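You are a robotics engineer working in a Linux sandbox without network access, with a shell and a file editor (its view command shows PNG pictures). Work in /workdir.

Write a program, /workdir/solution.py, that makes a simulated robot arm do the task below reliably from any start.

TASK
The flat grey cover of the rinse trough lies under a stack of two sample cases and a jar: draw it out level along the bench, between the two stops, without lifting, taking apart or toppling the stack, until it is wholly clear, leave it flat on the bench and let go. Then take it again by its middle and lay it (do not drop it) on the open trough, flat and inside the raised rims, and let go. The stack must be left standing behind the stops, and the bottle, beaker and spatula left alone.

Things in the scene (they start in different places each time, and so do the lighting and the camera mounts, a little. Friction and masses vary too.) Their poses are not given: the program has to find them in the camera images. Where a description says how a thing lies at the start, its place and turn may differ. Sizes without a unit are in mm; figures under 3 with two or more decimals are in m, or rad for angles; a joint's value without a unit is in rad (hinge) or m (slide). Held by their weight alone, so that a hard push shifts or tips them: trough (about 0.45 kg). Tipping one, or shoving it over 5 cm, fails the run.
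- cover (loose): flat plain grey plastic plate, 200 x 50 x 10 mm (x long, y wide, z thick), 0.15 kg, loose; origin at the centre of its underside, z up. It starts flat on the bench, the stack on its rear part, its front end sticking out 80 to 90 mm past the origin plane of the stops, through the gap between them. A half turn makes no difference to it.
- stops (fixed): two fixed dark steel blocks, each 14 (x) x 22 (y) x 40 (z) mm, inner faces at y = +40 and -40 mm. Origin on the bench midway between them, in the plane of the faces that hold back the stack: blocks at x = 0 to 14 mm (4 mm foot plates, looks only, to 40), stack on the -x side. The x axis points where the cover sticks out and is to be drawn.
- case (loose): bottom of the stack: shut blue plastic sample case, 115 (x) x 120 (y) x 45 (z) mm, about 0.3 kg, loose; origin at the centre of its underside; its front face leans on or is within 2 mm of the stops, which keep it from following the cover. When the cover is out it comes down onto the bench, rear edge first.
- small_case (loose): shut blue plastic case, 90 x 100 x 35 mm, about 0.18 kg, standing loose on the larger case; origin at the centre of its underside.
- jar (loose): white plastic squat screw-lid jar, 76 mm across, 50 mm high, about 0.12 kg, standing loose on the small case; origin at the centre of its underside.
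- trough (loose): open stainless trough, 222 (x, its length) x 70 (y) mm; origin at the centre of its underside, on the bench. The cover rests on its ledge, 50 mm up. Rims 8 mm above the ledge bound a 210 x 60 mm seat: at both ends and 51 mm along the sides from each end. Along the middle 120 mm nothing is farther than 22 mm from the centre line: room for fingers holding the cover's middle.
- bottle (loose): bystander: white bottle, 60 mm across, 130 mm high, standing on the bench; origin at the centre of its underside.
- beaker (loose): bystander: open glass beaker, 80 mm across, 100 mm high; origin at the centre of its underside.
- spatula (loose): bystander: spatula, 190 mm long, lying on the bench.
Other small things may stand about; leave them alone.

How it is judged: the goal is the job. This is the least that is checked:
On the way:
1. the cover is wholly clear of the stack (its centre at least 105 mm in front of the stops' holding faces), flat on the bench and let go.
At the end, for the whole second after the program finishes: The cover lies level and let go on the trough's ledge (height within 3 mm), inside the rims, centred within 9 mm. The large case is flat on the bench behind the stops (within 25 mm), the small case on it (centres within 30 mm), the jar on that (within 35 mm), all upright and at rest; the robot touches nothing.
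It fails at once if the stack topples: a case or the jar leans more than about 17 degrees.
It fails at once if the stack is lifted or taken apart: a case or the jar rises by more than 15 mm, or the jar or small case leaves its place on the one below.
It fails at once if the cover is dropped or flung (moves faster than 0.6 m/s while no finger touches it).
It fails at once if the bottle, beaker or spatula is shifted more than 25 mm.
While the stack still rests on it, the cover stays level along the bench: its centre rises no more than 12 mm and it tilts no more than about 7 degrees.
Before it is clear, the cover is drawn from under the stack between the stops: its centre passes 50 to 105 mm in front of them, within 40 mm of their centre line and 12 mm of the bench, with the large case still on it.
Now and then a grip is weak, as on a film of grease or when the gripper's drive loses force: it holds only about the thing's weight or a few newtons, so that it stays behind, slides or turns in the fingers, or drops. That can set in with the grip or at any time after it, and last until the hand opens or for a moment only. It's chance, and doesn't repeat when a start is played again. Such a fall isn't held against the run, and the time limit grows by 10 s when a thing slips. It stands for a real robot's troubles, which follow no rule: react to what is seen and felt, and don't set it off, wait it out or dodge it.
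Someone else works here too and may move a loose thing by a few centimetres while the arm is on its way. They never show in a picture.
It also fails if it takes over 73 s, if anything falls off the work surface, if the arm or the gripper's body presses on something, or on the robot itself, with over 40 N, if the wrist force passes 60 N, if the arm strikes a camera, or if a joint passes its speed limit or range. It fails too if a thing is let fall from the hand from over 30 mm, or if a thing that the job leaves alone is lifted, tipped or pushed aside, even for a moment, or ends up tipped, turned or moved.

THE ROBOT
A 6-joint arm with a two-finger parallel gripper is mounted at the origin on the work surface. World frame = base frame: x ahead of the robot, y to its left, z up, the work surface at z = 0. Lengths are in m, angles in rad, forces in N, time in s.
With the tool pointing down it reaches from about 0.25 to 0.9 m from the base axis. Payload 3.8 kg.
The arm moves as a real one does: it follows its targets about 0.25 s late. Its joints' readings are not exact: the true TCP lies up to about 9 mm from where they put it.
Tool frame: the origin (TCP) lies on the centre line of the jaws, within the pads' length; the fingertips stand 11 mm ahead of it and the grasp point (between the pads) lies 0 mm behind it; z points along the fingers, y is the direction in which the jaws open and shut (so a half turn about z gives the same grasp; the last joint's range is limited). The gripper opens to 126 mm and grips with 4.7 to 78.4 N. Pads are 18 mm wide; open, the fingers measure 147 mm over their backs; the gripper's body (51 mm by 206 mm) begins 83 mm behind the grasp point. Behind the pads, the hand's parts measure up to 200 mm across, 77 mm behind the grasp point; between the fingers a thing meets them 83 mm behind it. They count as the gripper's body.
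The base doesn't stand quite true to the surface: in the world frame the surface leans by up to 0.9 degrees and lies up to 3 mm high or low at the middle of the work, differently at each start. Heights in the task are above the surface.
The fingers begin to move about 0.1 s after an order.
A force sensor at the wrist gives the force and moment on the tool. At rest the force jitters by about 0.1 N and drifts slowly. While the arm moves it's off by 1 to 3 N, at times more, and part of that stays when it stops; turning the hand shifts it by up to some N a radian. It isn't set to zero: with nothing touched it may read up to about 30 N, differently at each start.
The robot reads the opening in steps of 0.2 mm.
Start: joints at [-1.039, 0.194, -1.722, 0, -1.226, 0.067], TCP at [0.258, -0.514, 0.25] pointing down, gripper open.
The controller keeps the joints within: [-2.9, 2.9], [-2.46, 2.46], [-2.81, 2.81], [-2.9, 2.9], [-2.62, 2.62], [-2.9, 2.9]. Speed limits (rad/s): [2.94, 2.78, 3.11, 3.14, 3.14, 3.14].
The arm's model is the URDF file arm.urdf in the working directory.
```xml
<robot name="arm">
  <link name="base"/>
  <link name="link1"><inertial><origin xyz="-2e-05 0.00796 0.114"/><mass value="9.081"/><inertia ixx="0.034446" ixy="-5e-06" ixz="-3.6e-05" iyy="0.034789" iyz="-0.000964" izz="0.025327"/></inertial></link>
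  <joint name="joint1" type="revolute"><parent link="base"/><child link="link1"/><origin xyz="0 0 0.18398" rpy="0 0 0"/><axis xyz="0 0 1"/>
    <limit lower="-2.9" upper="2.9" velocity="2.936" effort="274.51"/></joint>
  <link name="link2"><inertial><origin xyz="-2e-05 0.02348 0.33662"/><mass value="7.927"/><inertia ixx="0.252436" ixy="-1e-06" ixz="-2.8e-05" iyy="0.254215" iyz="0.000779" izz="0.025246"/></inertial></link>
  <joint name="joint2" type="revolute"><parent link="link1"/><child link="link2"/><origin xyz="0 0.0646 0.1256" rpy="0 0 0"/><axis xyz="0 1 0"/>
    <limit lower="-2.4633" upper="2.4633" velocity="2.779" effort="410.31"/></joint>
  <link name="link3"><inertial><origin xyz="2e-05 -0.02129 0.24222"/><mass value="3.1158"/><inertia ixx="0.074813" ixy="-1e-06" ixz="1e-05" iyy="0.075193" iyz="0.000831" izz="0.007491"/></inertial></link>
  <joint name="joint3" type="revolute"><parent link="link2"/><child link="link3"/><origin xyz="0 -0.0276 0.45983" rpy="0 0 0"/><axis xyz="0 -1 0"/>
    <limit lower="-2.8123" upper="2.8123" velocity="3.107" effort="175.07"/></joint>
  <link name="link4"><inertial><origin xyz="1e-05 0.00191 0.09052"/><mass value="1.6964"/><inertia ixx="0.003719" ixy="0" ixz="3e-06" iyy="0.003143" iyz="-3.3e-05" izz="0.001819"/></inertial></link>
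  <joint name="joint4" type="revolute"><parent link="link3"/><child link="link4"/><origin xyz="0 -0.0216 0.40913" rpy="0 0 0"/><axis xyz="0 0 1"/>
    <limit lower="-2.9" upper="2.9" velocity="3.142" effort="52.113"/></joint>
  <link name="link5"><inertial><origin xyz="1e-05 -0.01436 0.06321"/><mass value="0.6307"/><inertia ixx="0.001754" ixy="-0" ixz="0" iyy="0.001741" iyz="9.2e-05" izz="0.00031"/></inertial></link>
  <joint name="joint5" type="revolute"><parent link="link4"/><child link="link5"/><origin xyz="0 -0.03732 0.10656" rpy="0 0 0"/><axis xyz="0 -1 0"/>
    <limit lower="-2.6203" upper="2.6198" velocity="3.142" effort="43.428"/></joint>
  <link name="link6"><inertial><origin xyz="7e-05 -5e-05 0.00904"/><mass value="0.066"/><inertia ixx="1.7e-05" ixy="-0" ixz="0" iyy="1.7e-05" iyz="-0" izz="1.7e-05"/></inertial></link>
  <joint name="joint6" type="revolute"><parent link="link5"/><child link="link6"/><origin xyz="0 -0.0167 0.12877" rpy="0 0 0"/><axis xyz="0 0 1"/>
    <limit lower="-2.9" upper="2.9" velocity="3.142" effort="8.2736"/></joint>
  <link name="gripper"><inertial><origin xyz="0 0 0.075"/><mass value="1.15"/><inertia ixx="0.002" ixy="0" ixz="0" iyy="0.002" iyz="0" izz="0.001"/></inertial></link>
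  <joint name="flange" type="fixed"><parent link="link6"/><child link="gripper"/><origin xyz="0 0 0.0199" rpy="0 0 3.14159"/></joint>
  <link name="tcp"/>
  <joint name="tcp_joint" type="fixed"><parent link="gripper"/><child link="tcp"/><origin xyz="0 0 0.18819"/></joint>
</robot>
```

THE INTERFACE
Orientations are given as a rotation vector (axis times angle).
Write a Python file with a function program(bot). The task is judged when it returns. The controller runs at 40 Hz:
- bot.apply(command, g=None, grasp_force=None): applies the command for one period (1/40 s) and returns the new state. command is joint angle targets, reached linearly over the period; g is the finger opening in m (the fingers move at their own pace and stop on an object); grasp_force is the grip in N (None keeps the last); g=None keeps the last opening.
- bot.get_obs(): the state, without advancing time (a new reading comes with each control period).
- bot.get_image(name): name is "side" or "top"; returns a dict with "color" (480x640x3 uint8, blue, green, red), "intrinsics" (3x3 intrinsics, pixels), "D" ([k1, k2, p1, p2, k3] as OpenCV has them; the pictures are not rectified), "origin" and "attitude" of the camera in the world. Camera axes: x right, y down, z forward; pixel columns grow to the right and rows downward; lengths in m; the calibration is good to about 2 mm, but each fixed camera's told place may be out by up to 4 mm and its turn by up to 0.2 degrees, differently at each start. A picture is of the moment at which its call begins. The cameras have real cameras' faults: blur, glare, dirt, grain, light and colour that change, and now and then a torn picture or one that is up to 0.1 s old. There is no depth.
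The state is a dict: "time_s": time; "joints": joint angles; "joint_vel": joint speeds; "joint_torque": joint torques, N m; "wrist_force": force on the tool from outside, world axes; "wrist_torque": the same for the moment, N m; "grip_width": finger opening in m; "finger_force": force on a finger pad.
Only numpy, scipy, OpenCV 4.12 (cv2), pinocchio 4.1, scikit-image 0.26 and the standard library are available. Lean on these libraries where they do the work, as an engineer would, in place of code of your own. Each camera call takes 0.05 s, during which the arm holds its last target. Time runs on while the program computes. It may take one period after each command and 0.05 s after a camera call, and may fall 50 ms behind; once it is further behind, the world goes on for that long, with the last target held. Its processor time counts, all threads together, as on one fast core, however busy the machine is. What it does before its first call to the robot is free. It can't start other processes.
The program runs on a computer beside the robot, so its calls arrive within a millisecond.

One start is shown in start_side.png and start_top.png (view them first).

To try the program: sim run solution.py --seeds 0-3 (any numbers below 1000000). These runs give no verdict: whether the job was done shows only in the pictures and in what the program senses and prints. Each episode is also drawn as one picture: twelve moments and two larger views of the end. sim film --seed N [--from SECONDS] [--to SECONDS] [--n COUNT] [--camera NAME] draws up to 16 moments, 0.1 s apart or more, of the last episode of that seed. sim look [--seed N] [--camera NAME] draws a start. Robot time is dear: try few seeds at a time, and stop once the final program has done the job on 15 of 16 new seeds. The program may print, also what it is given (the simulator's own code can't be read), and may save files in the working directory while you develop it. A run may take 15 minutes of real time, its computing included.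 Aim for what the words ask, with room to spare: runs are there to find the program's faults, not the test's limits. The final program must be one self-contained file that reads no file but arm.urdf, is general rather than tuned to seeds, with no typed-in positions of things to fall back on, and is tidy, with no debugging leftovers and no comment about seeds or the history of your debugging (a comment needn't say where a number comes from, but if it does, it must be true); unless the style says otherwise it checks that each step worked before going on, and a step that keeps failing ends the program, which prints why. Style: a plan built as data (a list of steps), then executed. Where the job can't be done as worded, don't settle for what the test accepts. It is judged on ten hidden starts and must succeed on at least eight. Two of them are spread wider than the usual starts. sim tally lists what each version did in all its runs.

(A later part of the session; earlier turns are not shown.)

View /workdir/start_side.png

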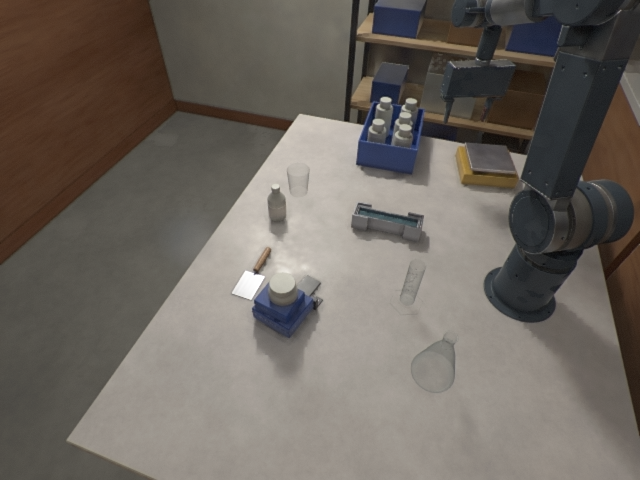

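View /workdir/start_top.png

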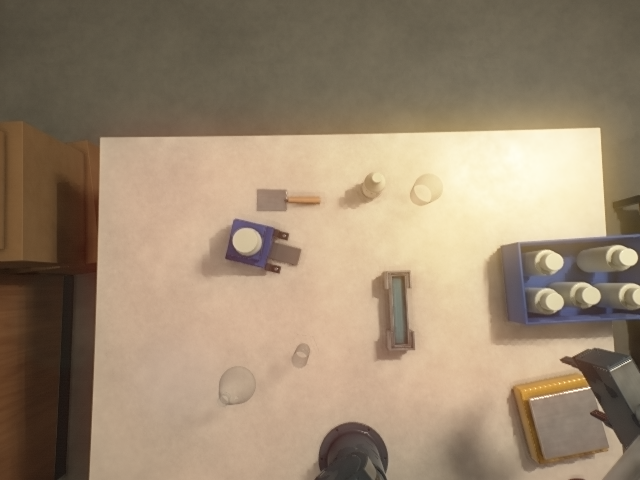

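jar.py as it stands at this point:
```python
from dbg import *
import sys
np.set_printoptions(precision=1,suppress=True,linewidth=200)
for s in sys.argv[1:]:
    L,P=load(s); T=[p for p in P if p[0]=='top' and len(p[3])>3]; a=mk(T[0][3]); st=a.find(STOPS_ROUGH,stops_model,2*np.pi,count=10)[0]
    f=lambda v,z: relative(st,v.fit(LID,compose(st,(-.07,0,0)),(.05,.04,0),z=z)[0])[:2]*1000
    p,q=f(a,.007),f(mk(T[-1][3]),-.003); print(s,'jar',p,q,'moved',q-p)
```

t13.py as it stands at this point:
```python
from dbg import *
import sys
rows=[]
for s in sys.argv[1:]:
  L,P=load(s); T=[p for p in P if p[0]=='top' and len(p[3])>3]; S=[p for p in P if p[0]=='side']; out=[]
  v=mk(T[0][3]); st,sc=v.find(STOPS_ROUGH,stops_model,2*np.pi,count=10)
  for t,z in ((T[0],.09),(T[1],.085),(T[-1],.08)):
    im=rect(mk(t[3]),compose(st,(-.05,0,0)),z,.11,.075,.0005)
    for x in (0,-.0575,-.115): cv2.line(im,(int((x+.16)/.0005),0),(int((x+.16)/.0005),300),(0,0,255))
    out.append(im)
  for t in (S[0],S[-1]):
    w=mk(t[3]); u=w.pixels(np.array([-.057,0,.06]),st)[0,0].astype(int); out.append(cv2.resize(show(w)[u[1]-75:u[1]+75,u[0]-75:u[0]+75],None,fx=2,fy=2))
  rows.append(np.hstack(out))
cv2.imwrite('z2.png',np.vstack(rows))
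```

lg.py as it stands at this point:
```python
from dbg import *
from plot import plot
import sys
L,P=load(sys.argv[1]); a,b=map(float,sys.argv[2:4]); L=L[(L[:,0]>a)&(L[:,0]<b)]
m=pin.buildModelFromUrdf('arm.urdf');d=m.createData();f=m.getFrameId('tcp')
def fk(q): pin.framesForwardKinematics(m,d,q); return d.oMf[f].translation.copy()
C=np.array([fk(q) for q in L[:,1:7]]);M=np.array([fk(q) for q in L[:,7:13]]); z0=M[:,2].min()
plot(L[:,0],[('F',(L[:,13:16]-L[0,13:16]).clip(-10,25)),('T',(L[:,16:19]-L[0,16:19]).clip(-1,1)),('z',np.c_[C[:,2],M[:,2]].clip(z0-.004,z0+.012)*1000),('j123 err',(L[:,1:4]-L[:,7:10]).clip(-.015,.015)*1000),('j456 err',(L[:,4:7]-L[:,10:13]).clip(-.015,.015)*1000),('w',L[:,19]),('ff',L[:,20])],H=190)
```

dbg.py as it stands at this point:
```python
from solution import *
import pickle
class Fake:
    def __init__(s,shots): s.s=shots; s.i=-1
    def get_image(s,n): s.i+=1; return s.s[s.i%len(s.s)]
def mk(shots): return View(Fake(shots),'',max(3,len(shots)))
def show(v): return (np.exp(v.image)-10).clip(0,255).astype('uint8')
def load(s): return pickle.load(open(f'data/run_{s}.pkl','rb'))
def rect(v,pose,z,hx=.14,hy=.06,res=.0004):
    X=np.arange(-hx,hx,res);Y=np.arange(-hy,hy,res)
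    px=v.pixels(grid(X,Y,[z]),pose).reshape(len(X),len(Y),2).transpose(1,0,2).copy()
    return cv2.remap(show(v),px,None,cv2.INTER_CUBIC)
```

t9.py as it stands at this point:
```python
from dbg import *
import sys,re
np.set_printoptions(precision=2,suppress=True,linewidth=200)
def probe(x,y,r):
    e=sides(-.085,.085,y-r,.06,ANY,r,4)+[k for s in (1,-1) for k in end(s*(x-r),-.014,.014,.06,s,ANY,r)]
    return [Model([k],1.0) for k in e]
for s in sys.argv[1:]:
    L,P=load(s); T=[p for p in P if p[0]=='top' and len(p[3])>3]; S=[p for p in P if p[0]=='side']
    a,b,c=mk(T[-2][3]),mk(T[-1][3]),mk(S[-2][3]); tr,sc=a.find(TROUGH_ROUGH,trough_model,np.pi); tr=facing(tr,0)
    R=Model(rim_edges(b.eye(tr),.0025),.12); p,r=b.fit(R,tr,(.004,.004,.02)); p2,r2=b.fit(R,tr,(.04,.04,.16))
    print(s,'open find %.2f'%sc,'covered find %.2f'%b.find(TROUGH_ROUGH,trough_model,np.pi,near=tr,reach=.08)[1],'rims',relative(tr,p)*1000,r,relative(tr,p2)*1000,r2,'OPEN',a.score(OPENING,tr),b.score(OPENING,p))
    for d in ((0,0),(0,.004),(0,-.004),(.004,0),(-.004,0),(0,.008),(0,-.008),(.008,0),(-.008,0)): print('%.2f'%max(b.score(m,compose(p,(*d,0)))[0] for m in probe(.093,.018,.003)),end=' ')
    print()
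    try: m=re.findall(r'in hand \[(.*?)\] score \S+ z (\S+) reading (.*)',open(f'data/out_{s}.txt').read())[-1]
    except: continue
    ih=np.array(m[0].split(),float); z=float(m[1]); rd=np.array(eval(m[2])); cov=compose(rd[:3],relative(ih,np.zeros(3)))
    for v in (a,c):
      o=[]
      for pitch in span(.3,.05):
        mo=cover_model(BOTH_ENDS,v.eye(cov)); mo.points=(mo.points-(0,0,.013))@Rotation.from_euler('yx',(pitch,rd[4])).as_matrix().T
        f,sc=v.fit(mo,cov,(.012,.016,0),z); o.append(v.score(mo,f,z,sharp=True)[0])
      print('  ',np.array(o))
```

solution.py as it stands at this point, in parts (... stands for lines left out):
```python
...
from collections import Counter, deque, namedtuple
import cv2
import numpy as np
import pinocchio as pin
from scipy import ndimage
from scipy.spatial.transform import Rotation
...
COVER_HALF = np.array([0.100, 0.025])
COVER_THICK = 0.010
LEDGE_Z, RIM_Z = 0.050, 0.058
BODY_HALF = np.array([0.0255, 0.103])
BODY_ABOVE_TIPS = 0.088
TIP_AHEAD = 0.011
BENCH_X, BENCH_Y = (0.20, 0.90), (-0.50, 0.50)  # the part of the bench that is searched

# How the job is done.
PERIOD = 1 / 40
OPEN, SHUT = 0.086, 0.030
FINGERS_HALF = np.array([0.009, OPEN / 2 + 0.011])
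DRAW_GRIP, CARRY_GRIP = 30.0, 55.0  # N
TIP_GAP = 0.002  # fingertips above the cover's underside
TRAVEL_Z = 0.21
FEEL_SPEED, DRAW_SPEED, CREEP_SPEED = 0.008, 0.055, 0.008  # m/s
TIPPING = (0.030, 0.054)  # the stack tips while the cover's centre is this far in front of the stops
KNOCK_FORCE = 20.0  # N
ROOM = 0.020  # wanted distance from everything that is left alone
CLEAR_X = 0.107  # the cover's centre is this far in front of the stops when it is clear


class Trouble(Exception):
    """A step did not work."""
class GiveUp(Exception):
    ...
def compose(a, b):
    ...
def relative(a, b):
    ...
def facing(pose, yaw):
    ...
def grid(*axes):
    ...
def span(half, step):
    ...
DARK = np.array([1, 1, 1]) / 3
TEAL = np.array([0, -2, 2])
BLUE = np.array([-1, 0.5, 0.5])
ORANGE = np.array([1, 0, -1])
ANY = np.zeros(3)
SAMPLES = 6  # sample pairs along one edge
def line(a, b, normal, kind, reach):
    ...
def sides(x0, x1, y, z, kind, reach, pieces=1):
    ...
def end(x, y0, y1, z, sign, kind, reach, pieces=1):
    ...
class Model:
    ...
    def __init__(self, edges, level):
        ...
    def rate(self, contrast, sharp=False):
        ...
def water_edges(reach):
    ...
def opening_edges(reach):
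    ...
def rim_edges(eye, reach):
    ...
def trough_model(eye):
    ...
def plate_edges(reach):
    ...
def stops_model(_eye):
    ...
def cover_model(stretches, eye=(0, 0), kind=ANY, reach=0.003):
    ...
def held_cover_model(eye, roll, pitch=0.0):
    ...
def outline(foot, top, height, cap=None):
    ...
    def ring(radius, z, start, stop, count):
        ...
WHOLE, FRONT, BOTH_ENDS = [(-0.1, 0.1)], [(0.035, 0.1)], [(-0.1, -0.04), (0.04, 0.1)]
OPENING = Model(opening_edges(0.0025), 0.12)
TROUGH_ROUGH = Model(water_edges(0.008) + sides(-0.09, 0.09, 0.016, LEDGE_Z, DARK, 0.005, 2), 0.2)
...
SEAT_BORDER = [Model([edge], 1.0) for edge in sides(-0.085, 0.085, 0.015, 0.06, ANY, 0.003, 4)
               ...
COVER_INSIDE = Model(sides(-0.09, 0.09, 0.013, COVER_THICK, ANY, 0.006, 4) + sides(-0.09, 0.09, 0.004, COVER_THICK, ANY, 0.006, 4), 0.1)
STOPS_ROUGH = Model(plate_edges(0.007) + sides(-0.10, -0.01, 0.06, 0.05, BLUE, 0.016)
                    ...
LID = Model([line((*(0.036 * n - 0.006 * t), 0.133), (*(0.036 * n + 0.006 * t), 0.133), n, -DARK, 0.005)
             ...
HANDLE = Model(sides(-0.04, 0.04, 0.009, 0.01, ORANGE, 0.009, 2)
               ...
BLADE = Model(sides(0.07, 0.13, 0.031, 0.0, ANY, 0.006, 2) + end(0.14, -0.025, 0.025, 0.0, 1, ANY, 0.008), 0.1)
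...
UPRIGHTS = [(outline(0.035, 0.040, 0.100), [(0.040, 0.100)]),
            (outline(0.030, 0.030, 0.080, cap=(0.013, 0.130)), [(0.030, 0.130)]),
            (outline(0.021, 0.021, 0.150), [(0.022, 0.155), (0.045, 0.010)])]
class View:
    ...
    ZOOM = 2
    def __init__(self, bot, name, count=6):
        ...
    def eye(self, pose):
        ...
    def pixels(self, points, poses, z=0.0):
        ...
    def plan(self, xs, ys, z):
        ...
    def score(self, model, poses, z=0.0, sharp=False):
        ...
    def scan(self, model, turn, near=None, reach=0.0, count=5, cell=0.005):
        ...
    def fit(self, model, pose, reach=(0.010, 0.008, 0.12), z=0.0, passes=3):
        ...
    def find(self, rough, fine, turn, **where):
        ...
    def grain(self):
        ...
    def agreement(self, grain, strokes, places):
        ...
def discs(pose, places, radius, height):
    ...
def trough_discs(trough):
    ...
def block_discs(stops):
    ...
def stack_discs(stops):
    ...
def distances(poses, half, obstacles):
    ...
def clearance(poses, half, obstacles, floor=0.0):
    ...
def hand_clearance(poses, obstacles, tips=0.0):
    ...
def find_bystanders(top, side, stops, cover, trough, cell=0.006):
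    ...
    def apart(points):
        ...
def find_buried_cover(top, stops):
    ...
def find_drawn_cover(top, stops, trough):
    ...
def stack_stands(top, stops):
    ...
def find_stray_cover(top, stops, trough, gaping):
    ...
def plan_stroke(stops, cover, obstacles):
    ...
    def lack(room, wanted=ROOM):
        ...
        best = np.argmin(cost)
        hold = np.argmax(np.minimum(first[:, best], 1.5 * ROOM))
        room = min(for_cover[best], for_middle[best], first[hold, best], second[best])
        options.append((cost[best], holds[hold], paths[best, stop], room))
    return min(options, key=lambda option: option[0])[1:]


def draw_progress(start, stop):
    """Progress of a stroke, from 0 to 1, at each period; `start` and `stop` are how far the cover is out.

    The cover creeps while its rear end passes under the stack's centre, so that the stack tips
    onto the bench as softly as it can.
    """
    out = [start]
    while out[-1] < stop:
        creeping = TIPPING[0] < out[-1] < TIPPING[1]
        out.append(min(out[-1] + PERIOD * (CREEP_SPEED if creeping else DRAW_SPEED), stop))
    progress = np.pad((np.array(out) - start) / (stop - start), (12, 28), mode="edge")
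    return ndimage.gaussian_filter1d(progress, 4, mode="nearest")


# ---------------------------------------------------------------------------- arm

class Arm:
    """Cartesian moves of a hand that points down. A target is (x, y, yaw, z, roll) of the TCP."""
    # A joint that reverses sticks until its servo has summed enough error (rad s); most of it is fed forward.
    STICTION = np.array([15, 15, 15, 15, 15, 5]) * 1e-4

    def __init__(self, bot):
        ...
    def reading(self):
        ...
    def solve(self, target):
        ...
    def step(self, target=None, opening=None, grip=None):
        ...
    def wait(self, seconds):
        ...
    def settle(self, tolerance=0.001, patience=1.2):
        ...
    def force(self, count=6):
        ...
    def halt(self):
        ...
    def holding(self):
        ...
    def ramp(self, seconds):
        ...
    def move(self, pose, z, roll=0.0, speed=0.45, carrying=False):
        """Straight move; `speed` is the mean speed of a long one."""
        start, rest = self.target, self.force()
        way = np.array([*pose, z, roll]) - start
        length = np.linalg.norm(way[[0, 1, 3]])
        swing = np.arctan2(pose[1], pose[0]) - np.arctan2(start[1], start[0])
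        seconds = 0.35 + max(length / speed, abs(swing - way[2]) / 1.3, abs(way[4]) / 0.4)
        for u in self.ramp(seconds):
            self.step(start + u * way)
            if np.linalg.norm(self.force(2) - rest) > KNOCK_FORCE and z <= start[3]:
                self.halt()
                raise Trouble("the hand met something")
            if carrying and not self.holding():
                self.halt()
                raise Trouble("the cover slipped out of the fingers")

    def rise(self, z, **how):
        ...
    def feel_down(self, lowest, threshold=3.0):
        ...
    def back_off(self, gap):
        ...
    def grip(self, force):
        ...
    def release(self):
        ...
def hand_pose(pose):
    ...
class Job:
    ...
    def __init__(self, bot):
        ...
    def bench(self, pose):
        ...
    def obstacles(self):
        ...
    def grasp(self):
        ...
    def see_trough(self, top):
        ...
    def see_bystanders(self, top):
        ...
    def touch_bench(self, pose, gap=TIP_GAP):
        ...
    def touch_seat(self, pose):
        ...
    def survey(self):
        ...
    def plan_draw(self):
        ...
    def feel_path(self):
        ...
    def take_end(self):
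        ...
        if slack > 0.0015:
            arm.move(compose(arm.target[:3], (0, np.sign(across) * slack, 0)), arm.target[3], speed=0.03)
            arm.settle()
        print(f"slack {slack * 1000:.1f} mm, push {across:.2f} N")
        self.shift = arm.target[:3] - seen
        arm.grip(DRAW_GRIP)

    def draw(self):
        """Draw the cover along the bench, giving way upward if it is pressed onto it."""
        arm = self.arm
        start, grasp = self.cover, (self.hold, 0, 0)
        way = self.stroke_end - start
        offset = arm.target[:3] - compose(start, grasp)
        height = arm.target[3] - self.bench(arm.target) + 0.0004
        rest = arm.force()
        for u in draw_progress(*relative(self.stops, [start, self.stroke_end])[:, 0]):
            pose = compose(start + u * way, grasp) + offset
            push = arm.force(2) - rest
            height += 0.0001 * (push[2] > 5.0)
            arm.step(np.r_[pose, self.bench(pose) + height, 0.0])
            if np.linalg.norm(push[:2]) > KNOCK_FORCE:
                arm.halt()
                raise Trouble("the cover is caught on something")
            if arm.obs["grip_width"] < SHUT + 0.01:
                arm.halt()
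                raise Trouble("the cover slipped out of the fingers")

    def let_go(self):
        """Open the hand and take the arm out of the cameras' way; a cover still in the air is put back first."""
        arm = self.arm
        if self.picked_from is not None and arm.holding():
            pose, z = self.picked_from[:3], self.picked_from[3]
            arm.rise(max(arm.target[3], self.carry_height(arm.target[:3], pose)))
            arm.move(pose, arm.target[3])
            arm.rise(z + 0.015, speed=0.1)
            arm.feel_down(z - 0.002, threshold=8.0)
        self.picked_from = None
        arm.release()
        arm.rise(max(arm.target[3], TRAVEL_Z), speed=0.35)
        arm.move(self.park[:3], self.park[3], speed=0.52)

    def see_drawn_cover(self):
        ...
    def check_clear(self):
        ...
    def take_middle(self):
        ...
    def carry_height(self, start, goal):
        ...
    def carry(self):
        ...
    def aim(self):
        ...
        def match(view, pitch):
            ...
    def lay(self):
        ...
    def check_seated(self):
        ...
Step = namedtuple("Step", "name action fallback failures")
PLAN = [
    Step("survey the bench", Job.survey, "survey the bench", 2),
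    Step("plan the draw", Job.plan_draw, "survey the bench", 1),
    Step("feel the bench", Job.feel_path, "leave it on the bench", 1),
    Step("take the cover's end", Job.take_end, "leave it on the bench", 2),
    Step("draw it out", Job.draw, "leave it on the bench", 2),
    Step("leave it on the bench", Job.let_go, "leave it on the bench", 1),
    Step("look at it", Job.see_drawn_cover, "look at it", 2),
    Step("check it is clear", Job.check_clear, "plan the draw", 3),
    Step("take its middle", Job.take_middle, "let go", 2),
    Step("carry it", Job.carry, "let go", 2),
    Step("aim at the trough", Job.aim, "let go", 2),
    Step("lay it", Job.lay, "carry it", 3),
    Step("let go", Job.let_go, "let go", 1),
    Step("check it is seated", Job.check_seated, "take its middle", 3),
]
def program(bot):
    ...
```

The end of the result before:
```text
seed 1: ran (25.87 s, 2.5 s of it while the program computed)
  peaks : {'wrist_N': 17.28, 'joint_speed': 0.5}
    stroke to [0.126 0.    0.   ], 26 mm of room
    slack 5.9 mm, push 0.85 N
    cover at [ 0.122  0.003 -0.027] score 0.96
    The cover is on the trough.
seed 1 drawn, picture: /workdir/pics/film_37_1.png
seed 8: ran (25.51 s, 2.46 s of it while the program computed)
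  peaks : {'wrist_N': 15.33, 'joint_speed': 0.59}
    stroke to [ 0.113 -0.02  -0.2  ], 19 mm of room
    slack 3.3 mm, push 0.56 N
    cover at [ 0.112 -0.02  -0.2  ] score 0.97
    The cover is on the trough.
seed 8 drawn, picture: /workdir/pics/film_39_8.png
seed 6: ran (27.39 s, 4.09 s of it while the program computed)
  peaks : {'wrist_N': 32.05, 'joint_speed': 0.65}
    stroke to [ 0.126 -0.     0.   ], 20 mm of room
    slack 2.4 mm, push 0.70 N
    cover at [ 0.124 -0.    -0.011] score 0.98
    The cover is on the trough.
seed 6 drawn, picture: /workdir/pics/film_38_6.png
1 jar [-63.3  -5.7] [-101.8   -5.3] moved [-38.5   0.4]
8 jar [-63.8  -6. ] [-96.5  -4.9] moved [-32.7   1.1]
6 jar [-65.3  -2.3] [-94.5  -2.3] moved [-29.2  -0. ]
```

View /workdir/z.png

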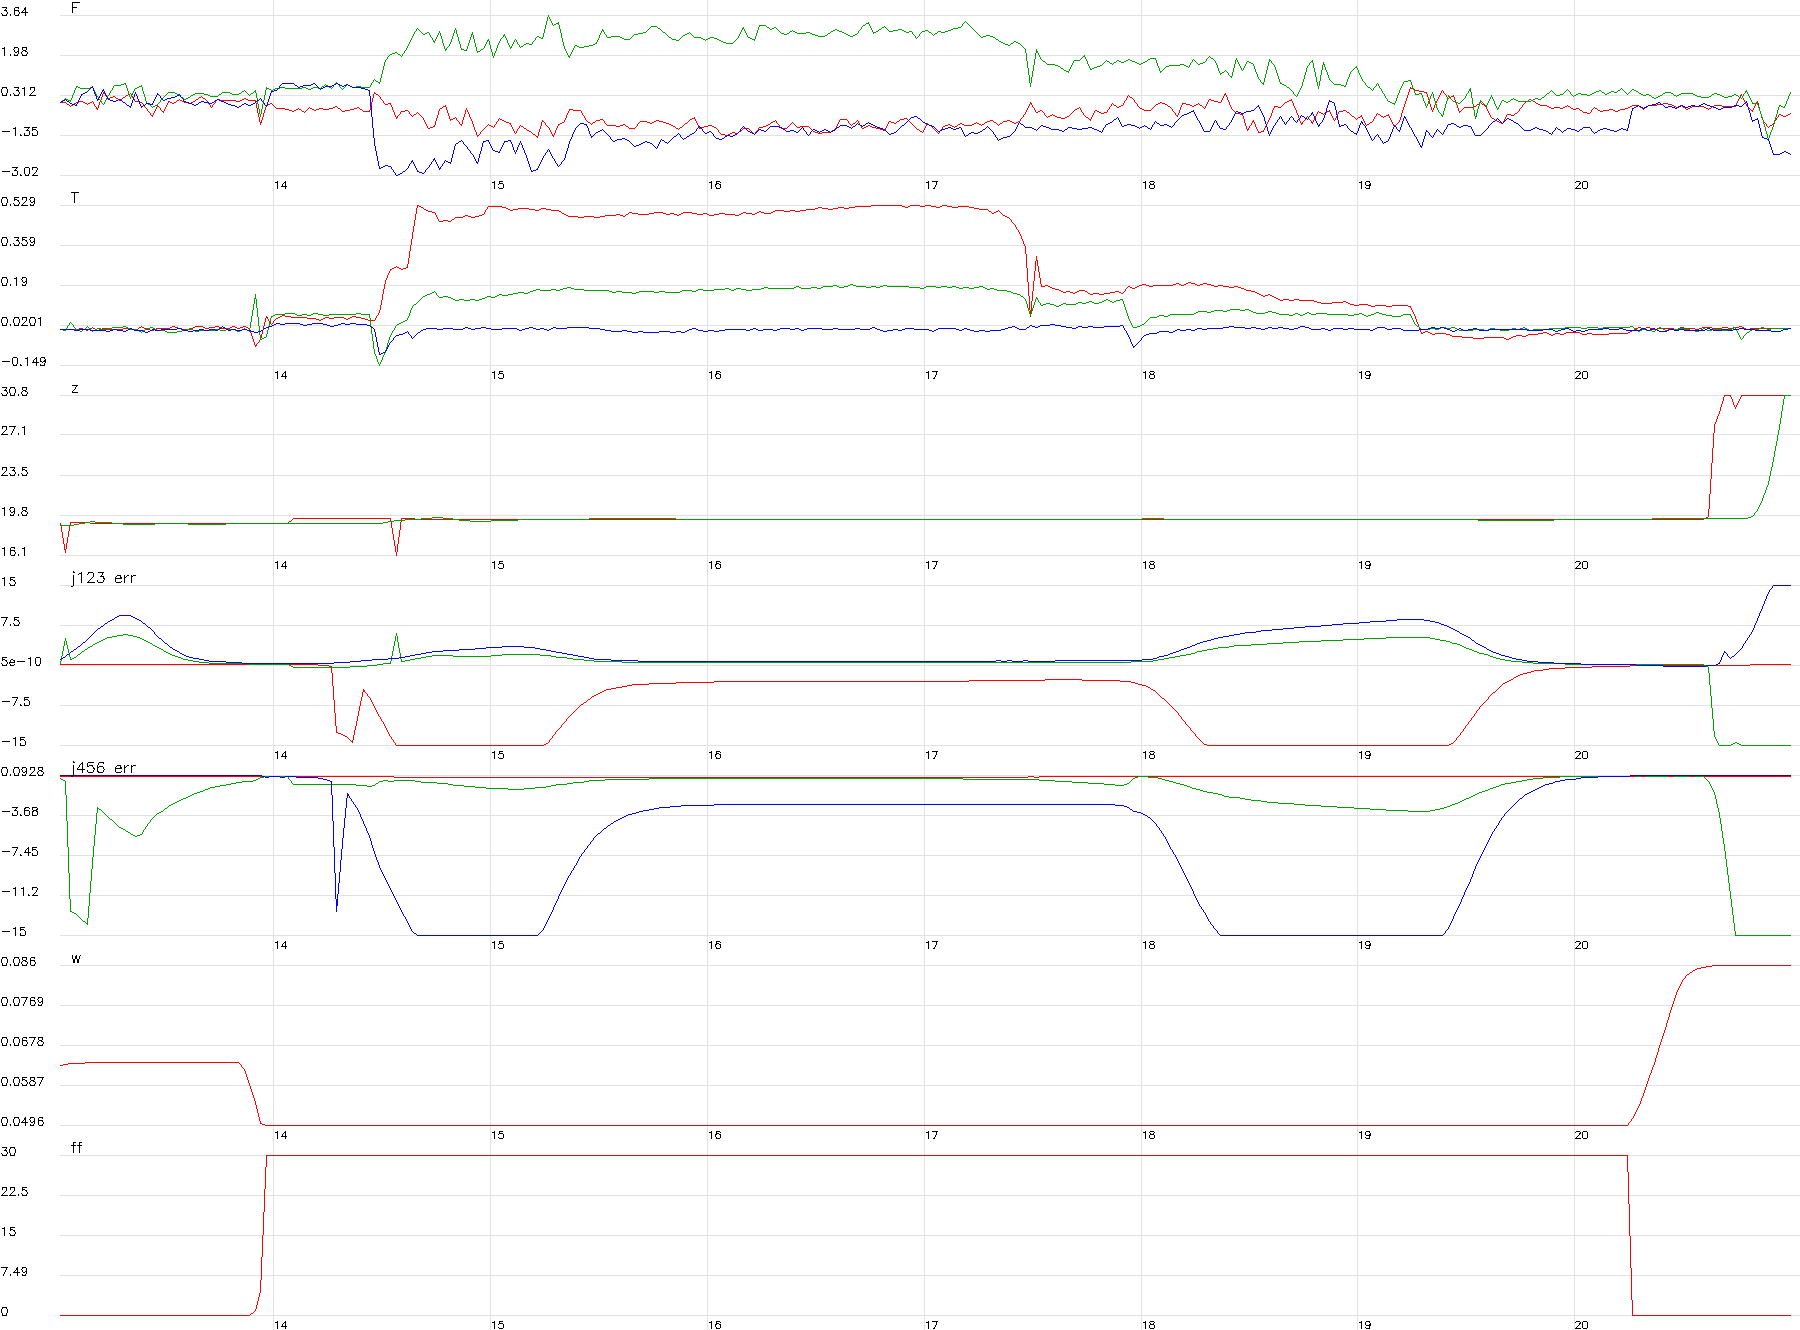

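```bash
cd /workdir; sim film --seed 1 --from 17.1 --to 18.6 --n 16 --camera side;  sim film --seed 1 --from 18.4 --to 19.9 --n 16 --camera side; ls -t pics | head -2; python3 -c "
import cv2,glob,numpy as np
F=sorted(glob.glob('pics/part_*_1.png'))[-2:]
print(cv2.imread(F[0]).shape)
rows=[]
for f in F:
  im=cv2.imread(f); h,w=im.shape[0]//4,im.shape[1]//4
  T=[im[r*h:(r+1)*h,c*w:(c+1)*w] for r in range(4) for c in range(4)]
  T=[cv2.resize(t[int(.52*h):int(.74*h),int(.425*w):int(.525*w)],(220,360),interpolation=cv2.INTER_CUBIC) for t in T]
  rows+=[np.hstack(T[:8]),np.hstack(T[8:])]
cv2.imwrite('z.png',np.vstack(rows))
"
```

View /workdir/z.png

```text
picture: /workdir/pics/part_1_1.png
picture: /workdir/pics/part_2_1.png
part_2_1.png
part_1_1.png
(900, 1200, 3)
```

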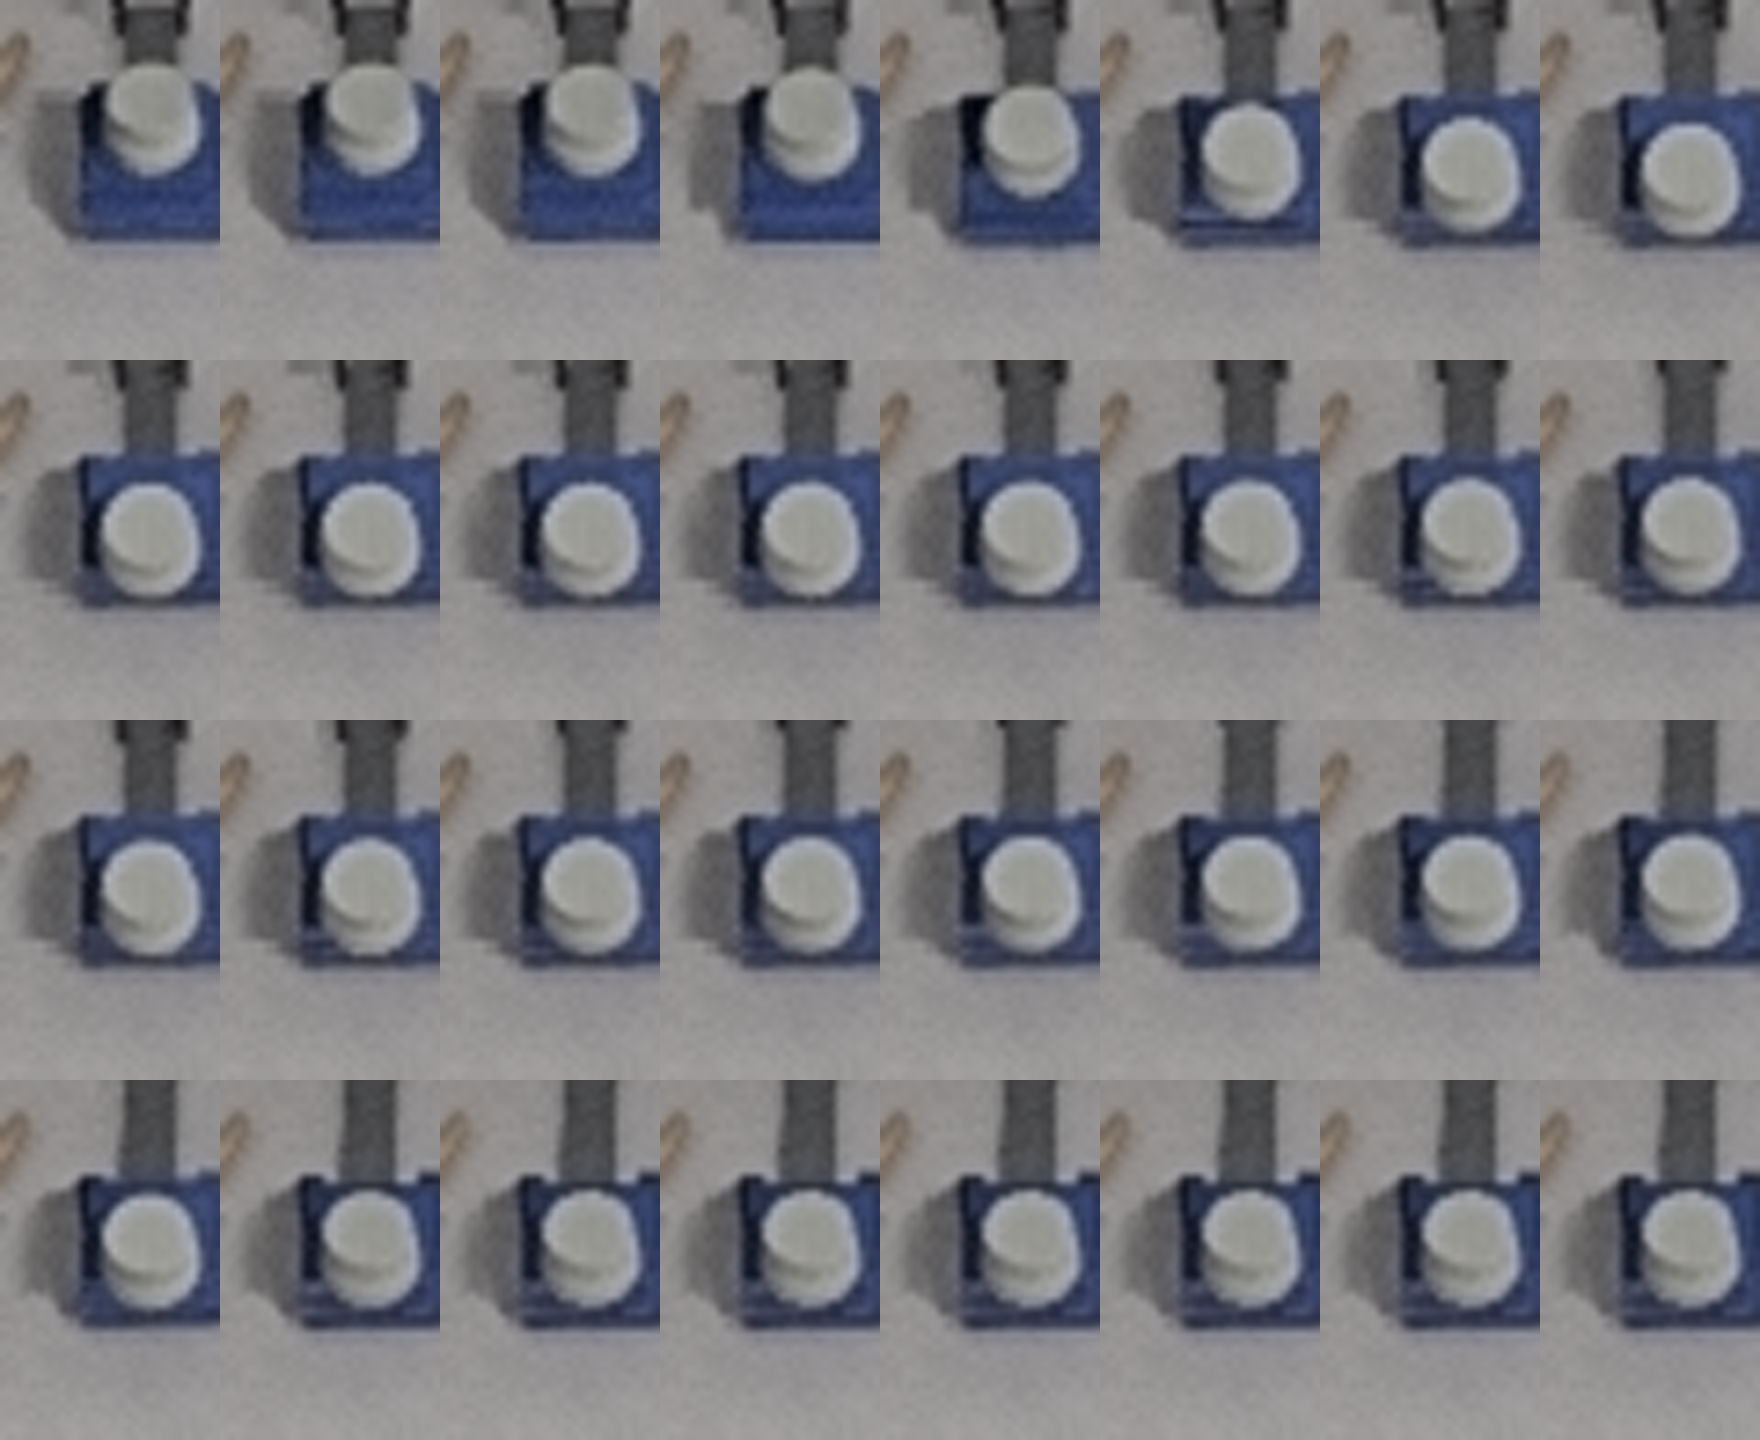

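```bash
cd /workdir; cat > inject.py <<'E'
PLAN[:]=PLAN[:7]
CREEP_SPEED=DRAW_SPEED=0.2
E
./goi.sh 1 6; python3 jar.py 1 6; python3 t13.py 1 6
```

View /workdir/z2.png

```text
seed 1: ran (21.22 s, 2.2 s of it while the program computed)
  peaks : {'wrist_N': 17.26, 'joint_speed': 0.5}
    stroke to [0.126 0.    0.   ], 26 mm of room
    slack 5.9 mm, push 0.74 N
    cover at [ 0.121  0.002 -0.018] score 0.98
    The cover is on the trough.
seed 1 drawn, picture: /workdir/pics/film_41_1.png
seed 6: ran (21.34 s, 2.32 s of it while the program computed)
  peaks : {'wrist_N': 32.06, 'joint_speed': 0.65}
    stroke to [ 0.126 -0.     0.   ], 20 mm of room
    slack 2.4 mm, push 0.56 N
    cover at [ 0.124 -0.    -0.011] score 0.98
    The cover is on the trough.
seed 6 drawn, picture: /workdir/pics/film_40_6.png
1 jar [-63.3  -5.7] [-88.5  -5.1] moved [-25.2   0.6]
6 jar [-65.3  -2.3] [-88.2  -3.1] moved [-22.9  -0.8]
```

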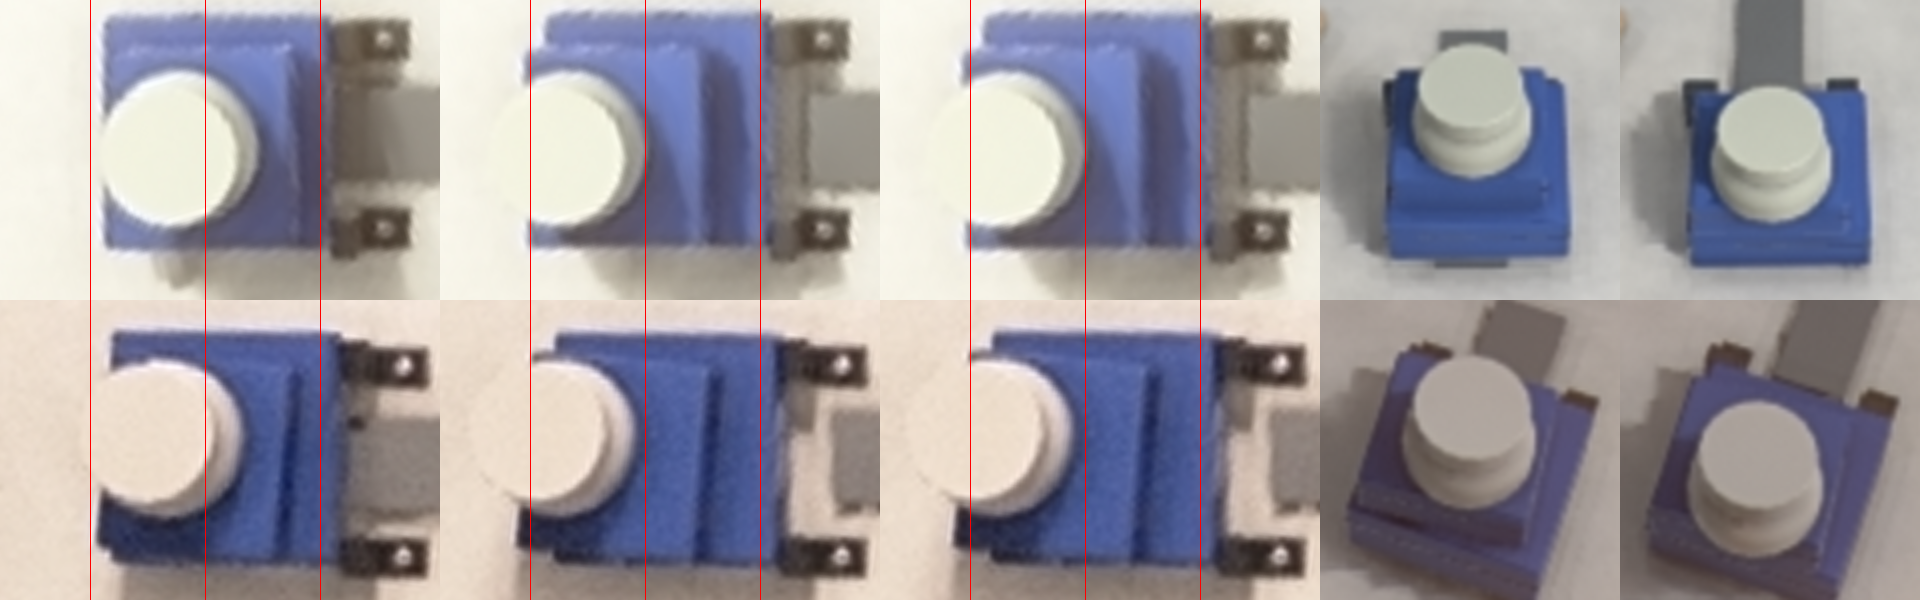

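```bash
cd /workdir; sed -i 's/=0.2/=0.4/' inject.py; ./goi.sh 1; python3 jar.py 1; python3 t13.py 1; python3 lg.py 1 13.5 17; python3 -c "
import cv2,numpy as np
a=cv2.imread('z2.png');b=cv2.imread('z.png')[:570]; cv2.imwrite('z2.png',np.vstack([a[:,:1800],b]))"
```

View /workdir/z2.png

```text
seed 1: ran (20.86 s, 2.16 s of it while the program computed)
  peaks : {'wrist_N': 17.27, 'joint_speed': 0.5}
    stroke to [0.126 0.    0.   ], 26 mm of room
    slack 5.9 mm, push 0.94 N
    cover at [ 0.121  0.001 -0.005] score 0.97
    The cover is on the trough.
seed 1 drawn, picture: /workdir/pics/film_42_1.png
1 jar [-63.3  -5.7] [-83.5  -5.3] moved [-20.2   0.4]
```

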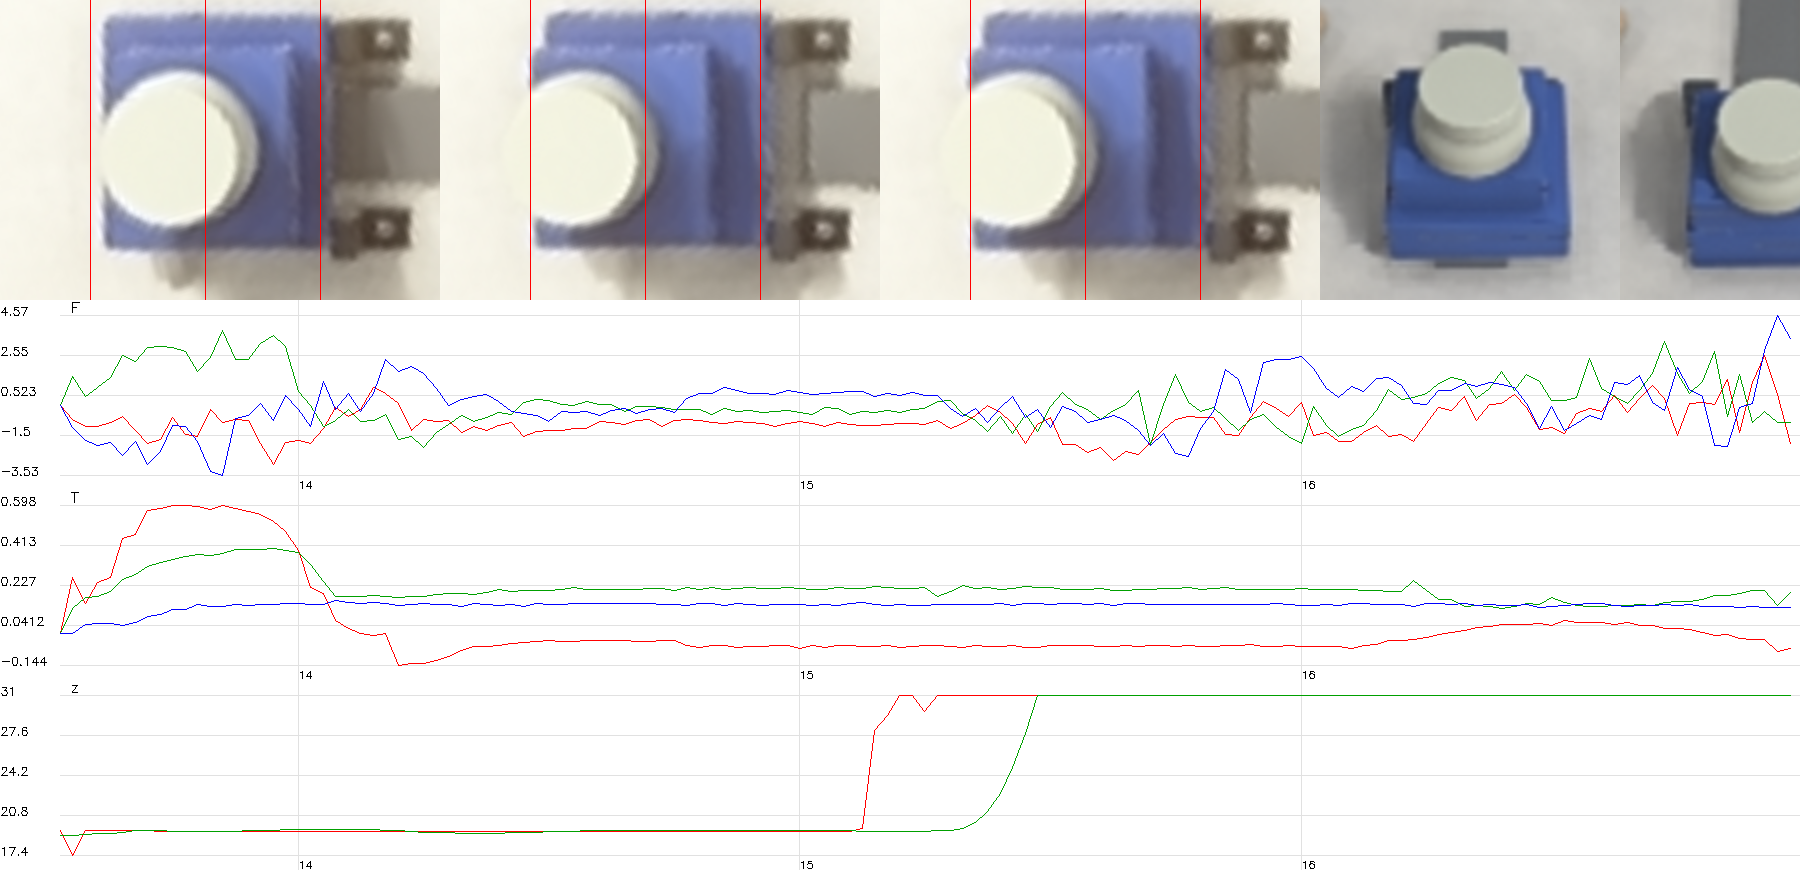

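```bash
cd /workdir; python3 - <<'E'
s=open('solution.py').read()
def rep(a,b):
    global s
    assert a in s,a
    s=s.replace(a,b)
def between(a,b,new):
    global s
    i=s.index(a); j=s.index(b,i); s=s[:i]+new+s[j:]
between("def draw_progress","# ---------------------------------------------------------------------------- arm","")
between("FEEL_SPEED, DRAW_SPEED","KNOCK_FORCE","FEEL_SPEED, DRAW_SPEED = 0.008, 0.3  # m/s\n")
rep("DRAW_GRIP, CARRY_GRIP = 30.0, 55.0","DRAW_GRIP, CARRY_GRIP = 20.0, 55.0")
between("    def draw(self)","    def let_go",'''    def draw(self):
        """Draw the cover along the bench in one smooth stroke.

        The stroke is brisk: the stack leans most just as it tips off the cover's rear end, and the
        sooner that is over, the less the jar and the small case slide.
        """
        arm = self.arm
        grasp, way = (self.hold, 0, 0), self.stroke_end - self.cover
        offset = arm.target[:3] - compose(self.cover, grasp)
        height = arm.target[3] - self.bench(arm.target) + 0.0008  # so as not to press the cover onto the bench
        rest = arm.force()
        seconds = 0.35 + np.linalg.norm(way[:2]) / DRAW_SPEED + 0.6 * abs(way[2])
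        for u in np.r_[np.zeros(8), arm.ramp(seconds), np.ones(28)]:
            pose = compose(self.cover + u * way, grasp) + offset
            arm.step(np.r_[pose, self.bench(pose) + height, 0.0])
            if np.linalg.norm((arm.force(1) - rest)[:2]) > KNOCK_FORCE:
                arm.halt()
                raise Trouble("the cover is caught on something")
        if not arm.holding():
            raise Trouble("the cover slipped out of the fingers")

''')
open('solution.py','w').write(s)
E
echo 'PLAN[:]=PLAN[:7]' > inject.py
cat > dz.py <<'E'
from dbg import *
import sys,re
m=pin.buildModelFromUrdf('arm.urdf');d=m.createData();f=m.getFrameId('tcp')
def fk(q): pin.framesForwardKinematics(m,d,q); return d.oMf[f].translation.copy()
for s in sys.argv[1:]:
    L,P=load(s); o=open(f'data/out_{s}.txt').read()
    for a,b in re.findall(r"([\d.]+) s  take the cover's end: done\s+([\d.]+) s  draw",o):
        K=L[(L[:,0]>float(a)-.05)&(L[:,0]<float(b))]; M=np.array([fk(q) for q in K[:,7:13]]); u=np.linalg.norm(M[:,:2]-M[0,:2],axis=1); u/=u[-1]
        e=(M[:,2]-M[0,2]-u*(M[-1,2]-M[0,2]))*1000; F=K[:,13:16]-K[0,13:16]
        print(s,'dz %.1f..%.1f mm  Fz %.0f..%.0f  Fxy %.0f  v %.2f'%(e.min(),e.max(),F[:,2].min(),F[:,2].max(),np.linalg.norm(F[:,:2],axis=1).max(),np.linalg.norm(np.diff(M,axis=0),axis=1).max()*40))
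    F=np.linalg.norm(L[:,13:16]-L[0,13:16],axis=1); print('   peak %.0f N at %.1f s'%(F.max(),L[F.argmax(),0]))
E
./goi.sh 74 12 6 2; python3 jar.py 74 12 6 2; python3 dz.py 74 12 6 2
```

```text
seed 74: ran (20.57 s, 2.25 s of it while the program computed)
  peaks : {'wrist_N': 19.0, 'joint_speed': 0.56}
    stroke to [0.126 0.    0.   ], 42 mm of room
    slack 12.0 mm, push 0.69 N
    cover at [ 0.124 -0.001  0.043] score 0.85
    The cover is on the trough.
seed 74 drawn, picture: /workdir/pics/film_45_74.png
seed 12: ran (23.21 s, 2.88 s of it while the program computed)
  peaks : {'wrist_N': 25.56, 'joint_speed': 0.65}
    stroke to [0.126 0.022 0.3  ], 20 mm of room
    slack 2.0 mm, push 0.93 N
    cover at [0.122 0.02  0.287] score 0.99
    The cover is on the trough.
seed 12 drawn, picture: /workdir/pics/film_44_12.png
seed 6: ran (21.97 s, 2.92 s of it while the program computed)
  peaks : {'wrist_N': 32.04, 'joint_speed': 0.65}
    stroke to [ 0.126 -0.     0.   ], 20 mm of room
    slack 2.4 mm, push 0.22 N
    cover at [ 0.124 -0.    -0.011] score 0.98
    The cover is on the trough.
seed 6 drawn, picture: /workdir/pics/film_43_6.png
seed 2: ran (21.64 s, 2.87 s of it while the program computed)
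  peaks : {'wrist_N': 18.55, 'joint_speed': 0.64}
    stroke to [ 0.126 -0.01  -0.1  ], 19 mm of room
    slack 0.3 mm, push -0.41 N
    cover at [ 0.127 -0.007 -0.135] score 0.97
    The cover is on the trough.
seed 2 drawn, picture: /workdir/pics/film_46_2.png
74 jar [-64.   20.5] [-82.9  22.7] moved [-18.9   2.2]
12 jar [-55.1  11.3] [-75.1  12. ] moved [-20.    0.7]
6 jar [-65.3  -2.3] [-81.3  -3.5] moved [-16.   -1.2]
2 jar [-41.1   5.5] [-61.3   6.4] moved [-20.2   0.9]
74 dz -0.1..3.6 mm  Fz -6..1  Fxy 8  v 0.27
   peak 20 N at 10.8 s
12 dz -0.0..1.1 mm  Fz -3..1  Fxy 5  v 0.25
   peak 28 N at 7.9 s
6 dz -0.0..0.8 mm  Fz -3..2  Fxy 5  v 0.27
   peak 34 N at 7.1 s
2 dz -0.4..0.0 mm  Fz -1..5  Fxy 6  v 0.27
   peak 20 N at 8.2 s
```

```bash
cd /workdir; python3 - <<'E'
from dbg import *
np.set_printoptions(precision=1,suppress=True,linewidth=220)
m=pin.buildModelFromUrdf('arm.urdf');d=m.createData();f=m.getFrameId('tcp')
def fk(q): pin.framesForwardKinematics(m,d,q); return d.oMf[f].translation.copy()
L,P=load(74); i=np.nonzero(L[:,20]>15)[0]; i=i[L[i,0]>11.5][0]; K=L[i+14:i+62:2]; q0=K[0,7:13]
print(np.c_[K[:,0]*10,(K[:,1:7]-q0)[:,[0,1,2,4]]*1000,(K[:,7:13]-q0)[:,[0,1,2,4]]*1000,[fk(q)[2]*1000 for q in K[:,7:13]],K[:,15]])
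L,P=load(6); K=L[(L[:,0]>6.9)&(L[:,0]<7.35)]
print(np.c_[K[:,0]*10,[fk(q)[2]*1000 for q in K[:,1:7]],[fk(q)[2]*1000 for q in K[:,7:13]],K[:,13:16]-K[0,13:16]])
E
```

```text
[[ 139.9   -0.4   -1.1    0.4   -1.     0.     0.     0.     0.    21.3   -4.6]
 [ 140.4   -3.5   -1.3    0.3   -1.     0.    -0.    -0.    -0.    21.3   -4.7]
 [ 140.9  -10.9   -1.5    0.    -1.     0.     0.     0.    -0.1   21.3   -5.3]
 [ 141.4  -23.2   -1.8   -0.2   -1.1   -0.4    0.     0.2   -0.8   21.3   -8.5]
 [ 141.9  -40.7   -2.    -0.1   -1.4   -2.1    0.     0.4   -0.8   21.4   -9.1]
 [ 142.4  -62.6   -1.9    0.6   -1.9   -6.     0.     0.4   -0.8   21.4   -8.4]
 [ 142.9  -87.8   -1.2    2.2   -2.8  -13.     0.     0.4   -0.8   21.4   -7.4]
 [ 143.4 -115.     0.3    5.    -4.2  -23.7   -0.     0.5   -0.8   21.5   -4.4]
 [ 143.9 -142.6   14.4    9.    -6.   -38.4    0.     0.9   -0.8   21.6   -6.4]
 [ 144.4 -168.8   17.1   13.7   -8.   -56.5    0.     1.8   -1.9   21.9  -10.1]
 [ 144.9 -192.2    8.1   18.8  -10.2  -77.6    0.     3.1   -3.1   22.4  -10.1]
 [ 145.4 -211.6   11.    23.7  -12.2 -100.6    0.3    5.4   -4.4   23.1  -10.6]
 [ 145.9 -226.2   13.4   27.7  -13.8 -124.5    0.8    8.4   -6.    23.9   -9.1]
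 [ 146.4 -235.8   15.    30.6  -15.  -148.2    1.5   12.2   -7.7   24.9   -7.5]
 [ 146.9 -240.7   15.9   32.1  -15.6 -170.3    2.5   16.3   -9.3   25.9   -7.5]
 [ 147.4 -242.2   16.2   32.5  -15.7 -189.9    3.8   20.3  -10.8   26.6   -7.4]
 [ 147.9 -242.3   16.2   32.6  -15.8 -206.1    5.2   23.9  -12.2   27.1   -5.7]
 [ 148.4 -242.3   16.2   32.6  -15.8 -218.6    6.6   26.8  -13.    27.4   -7. ]
 [ 148.9 -242.3   16.2   32.6  -15.8 -227.3    8.2   28.8  -13.8   27.2   -7.3]
 [ 149.4 -242.3   16.2   32.6  -15.8 -232.9    9.9   30.1  -14.4   26.7   -7. ]
 [ 149.9 -242.3   16.2   32.6  -15.8 -236.1   11.6   30.8  -14.9   26.    -7.7]
 [ 150.4 -242.3   16.2   32.6  -15.8 -237.9   12.9   31.2  -15.2   25.4   -7.2]
 [ 150.9 -242.3   16.2   32.6  -15.8 -238.9   13.9   31.4  -15.4   24.9   -7.1]
 [ 151.4 -242.3   16.2   32.6  -15.8 -239.4   14.7   31.6  -15.5   24.5   -6.7]]
[[69.2 18.4 20.3  0.   0.   0. ]
 [69.5 18.2 20.1 -0.1  0.2 -0. ]
 [69.8 18.  19.9 -0.1  0.  -0.1]
 [70.  17.8 19.8 -1.9  0.1 10.1]
 [70.2 19.8 19.7 -4.1  0.2 22.3]
 [70.5 37.3 19.7 -5.5  0.4 29.9]
 [70.8 38.5 19.7 -6.2  0.3 33.1]
 [71.  34.4 19.7 -6.1  0.3 32.9]
 [71.2 35.7 19.7 -5.9  0.3 32.9]
 [71.5 33.7 19.7 -4.1  0.2 23. ]
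 [71.8 34.1 19.8 -1.3 -0.3  2.2]
 [72.  35.3 20.2  0.3 -0.  -1.3]
 [72.2 41.8 20.8  0.7  0.3 -0.7]
 [72.5 41.8 21.5 -0.6 -0.1 -1.8]
 [72.8 41.8 22.5  0.4 -0.2 -0.7]
 [73.  41.8 23.6 -0.   0.3  0.5]
 [73.2 41.8 25.1 -0.3  0.3 -0.2]]
```

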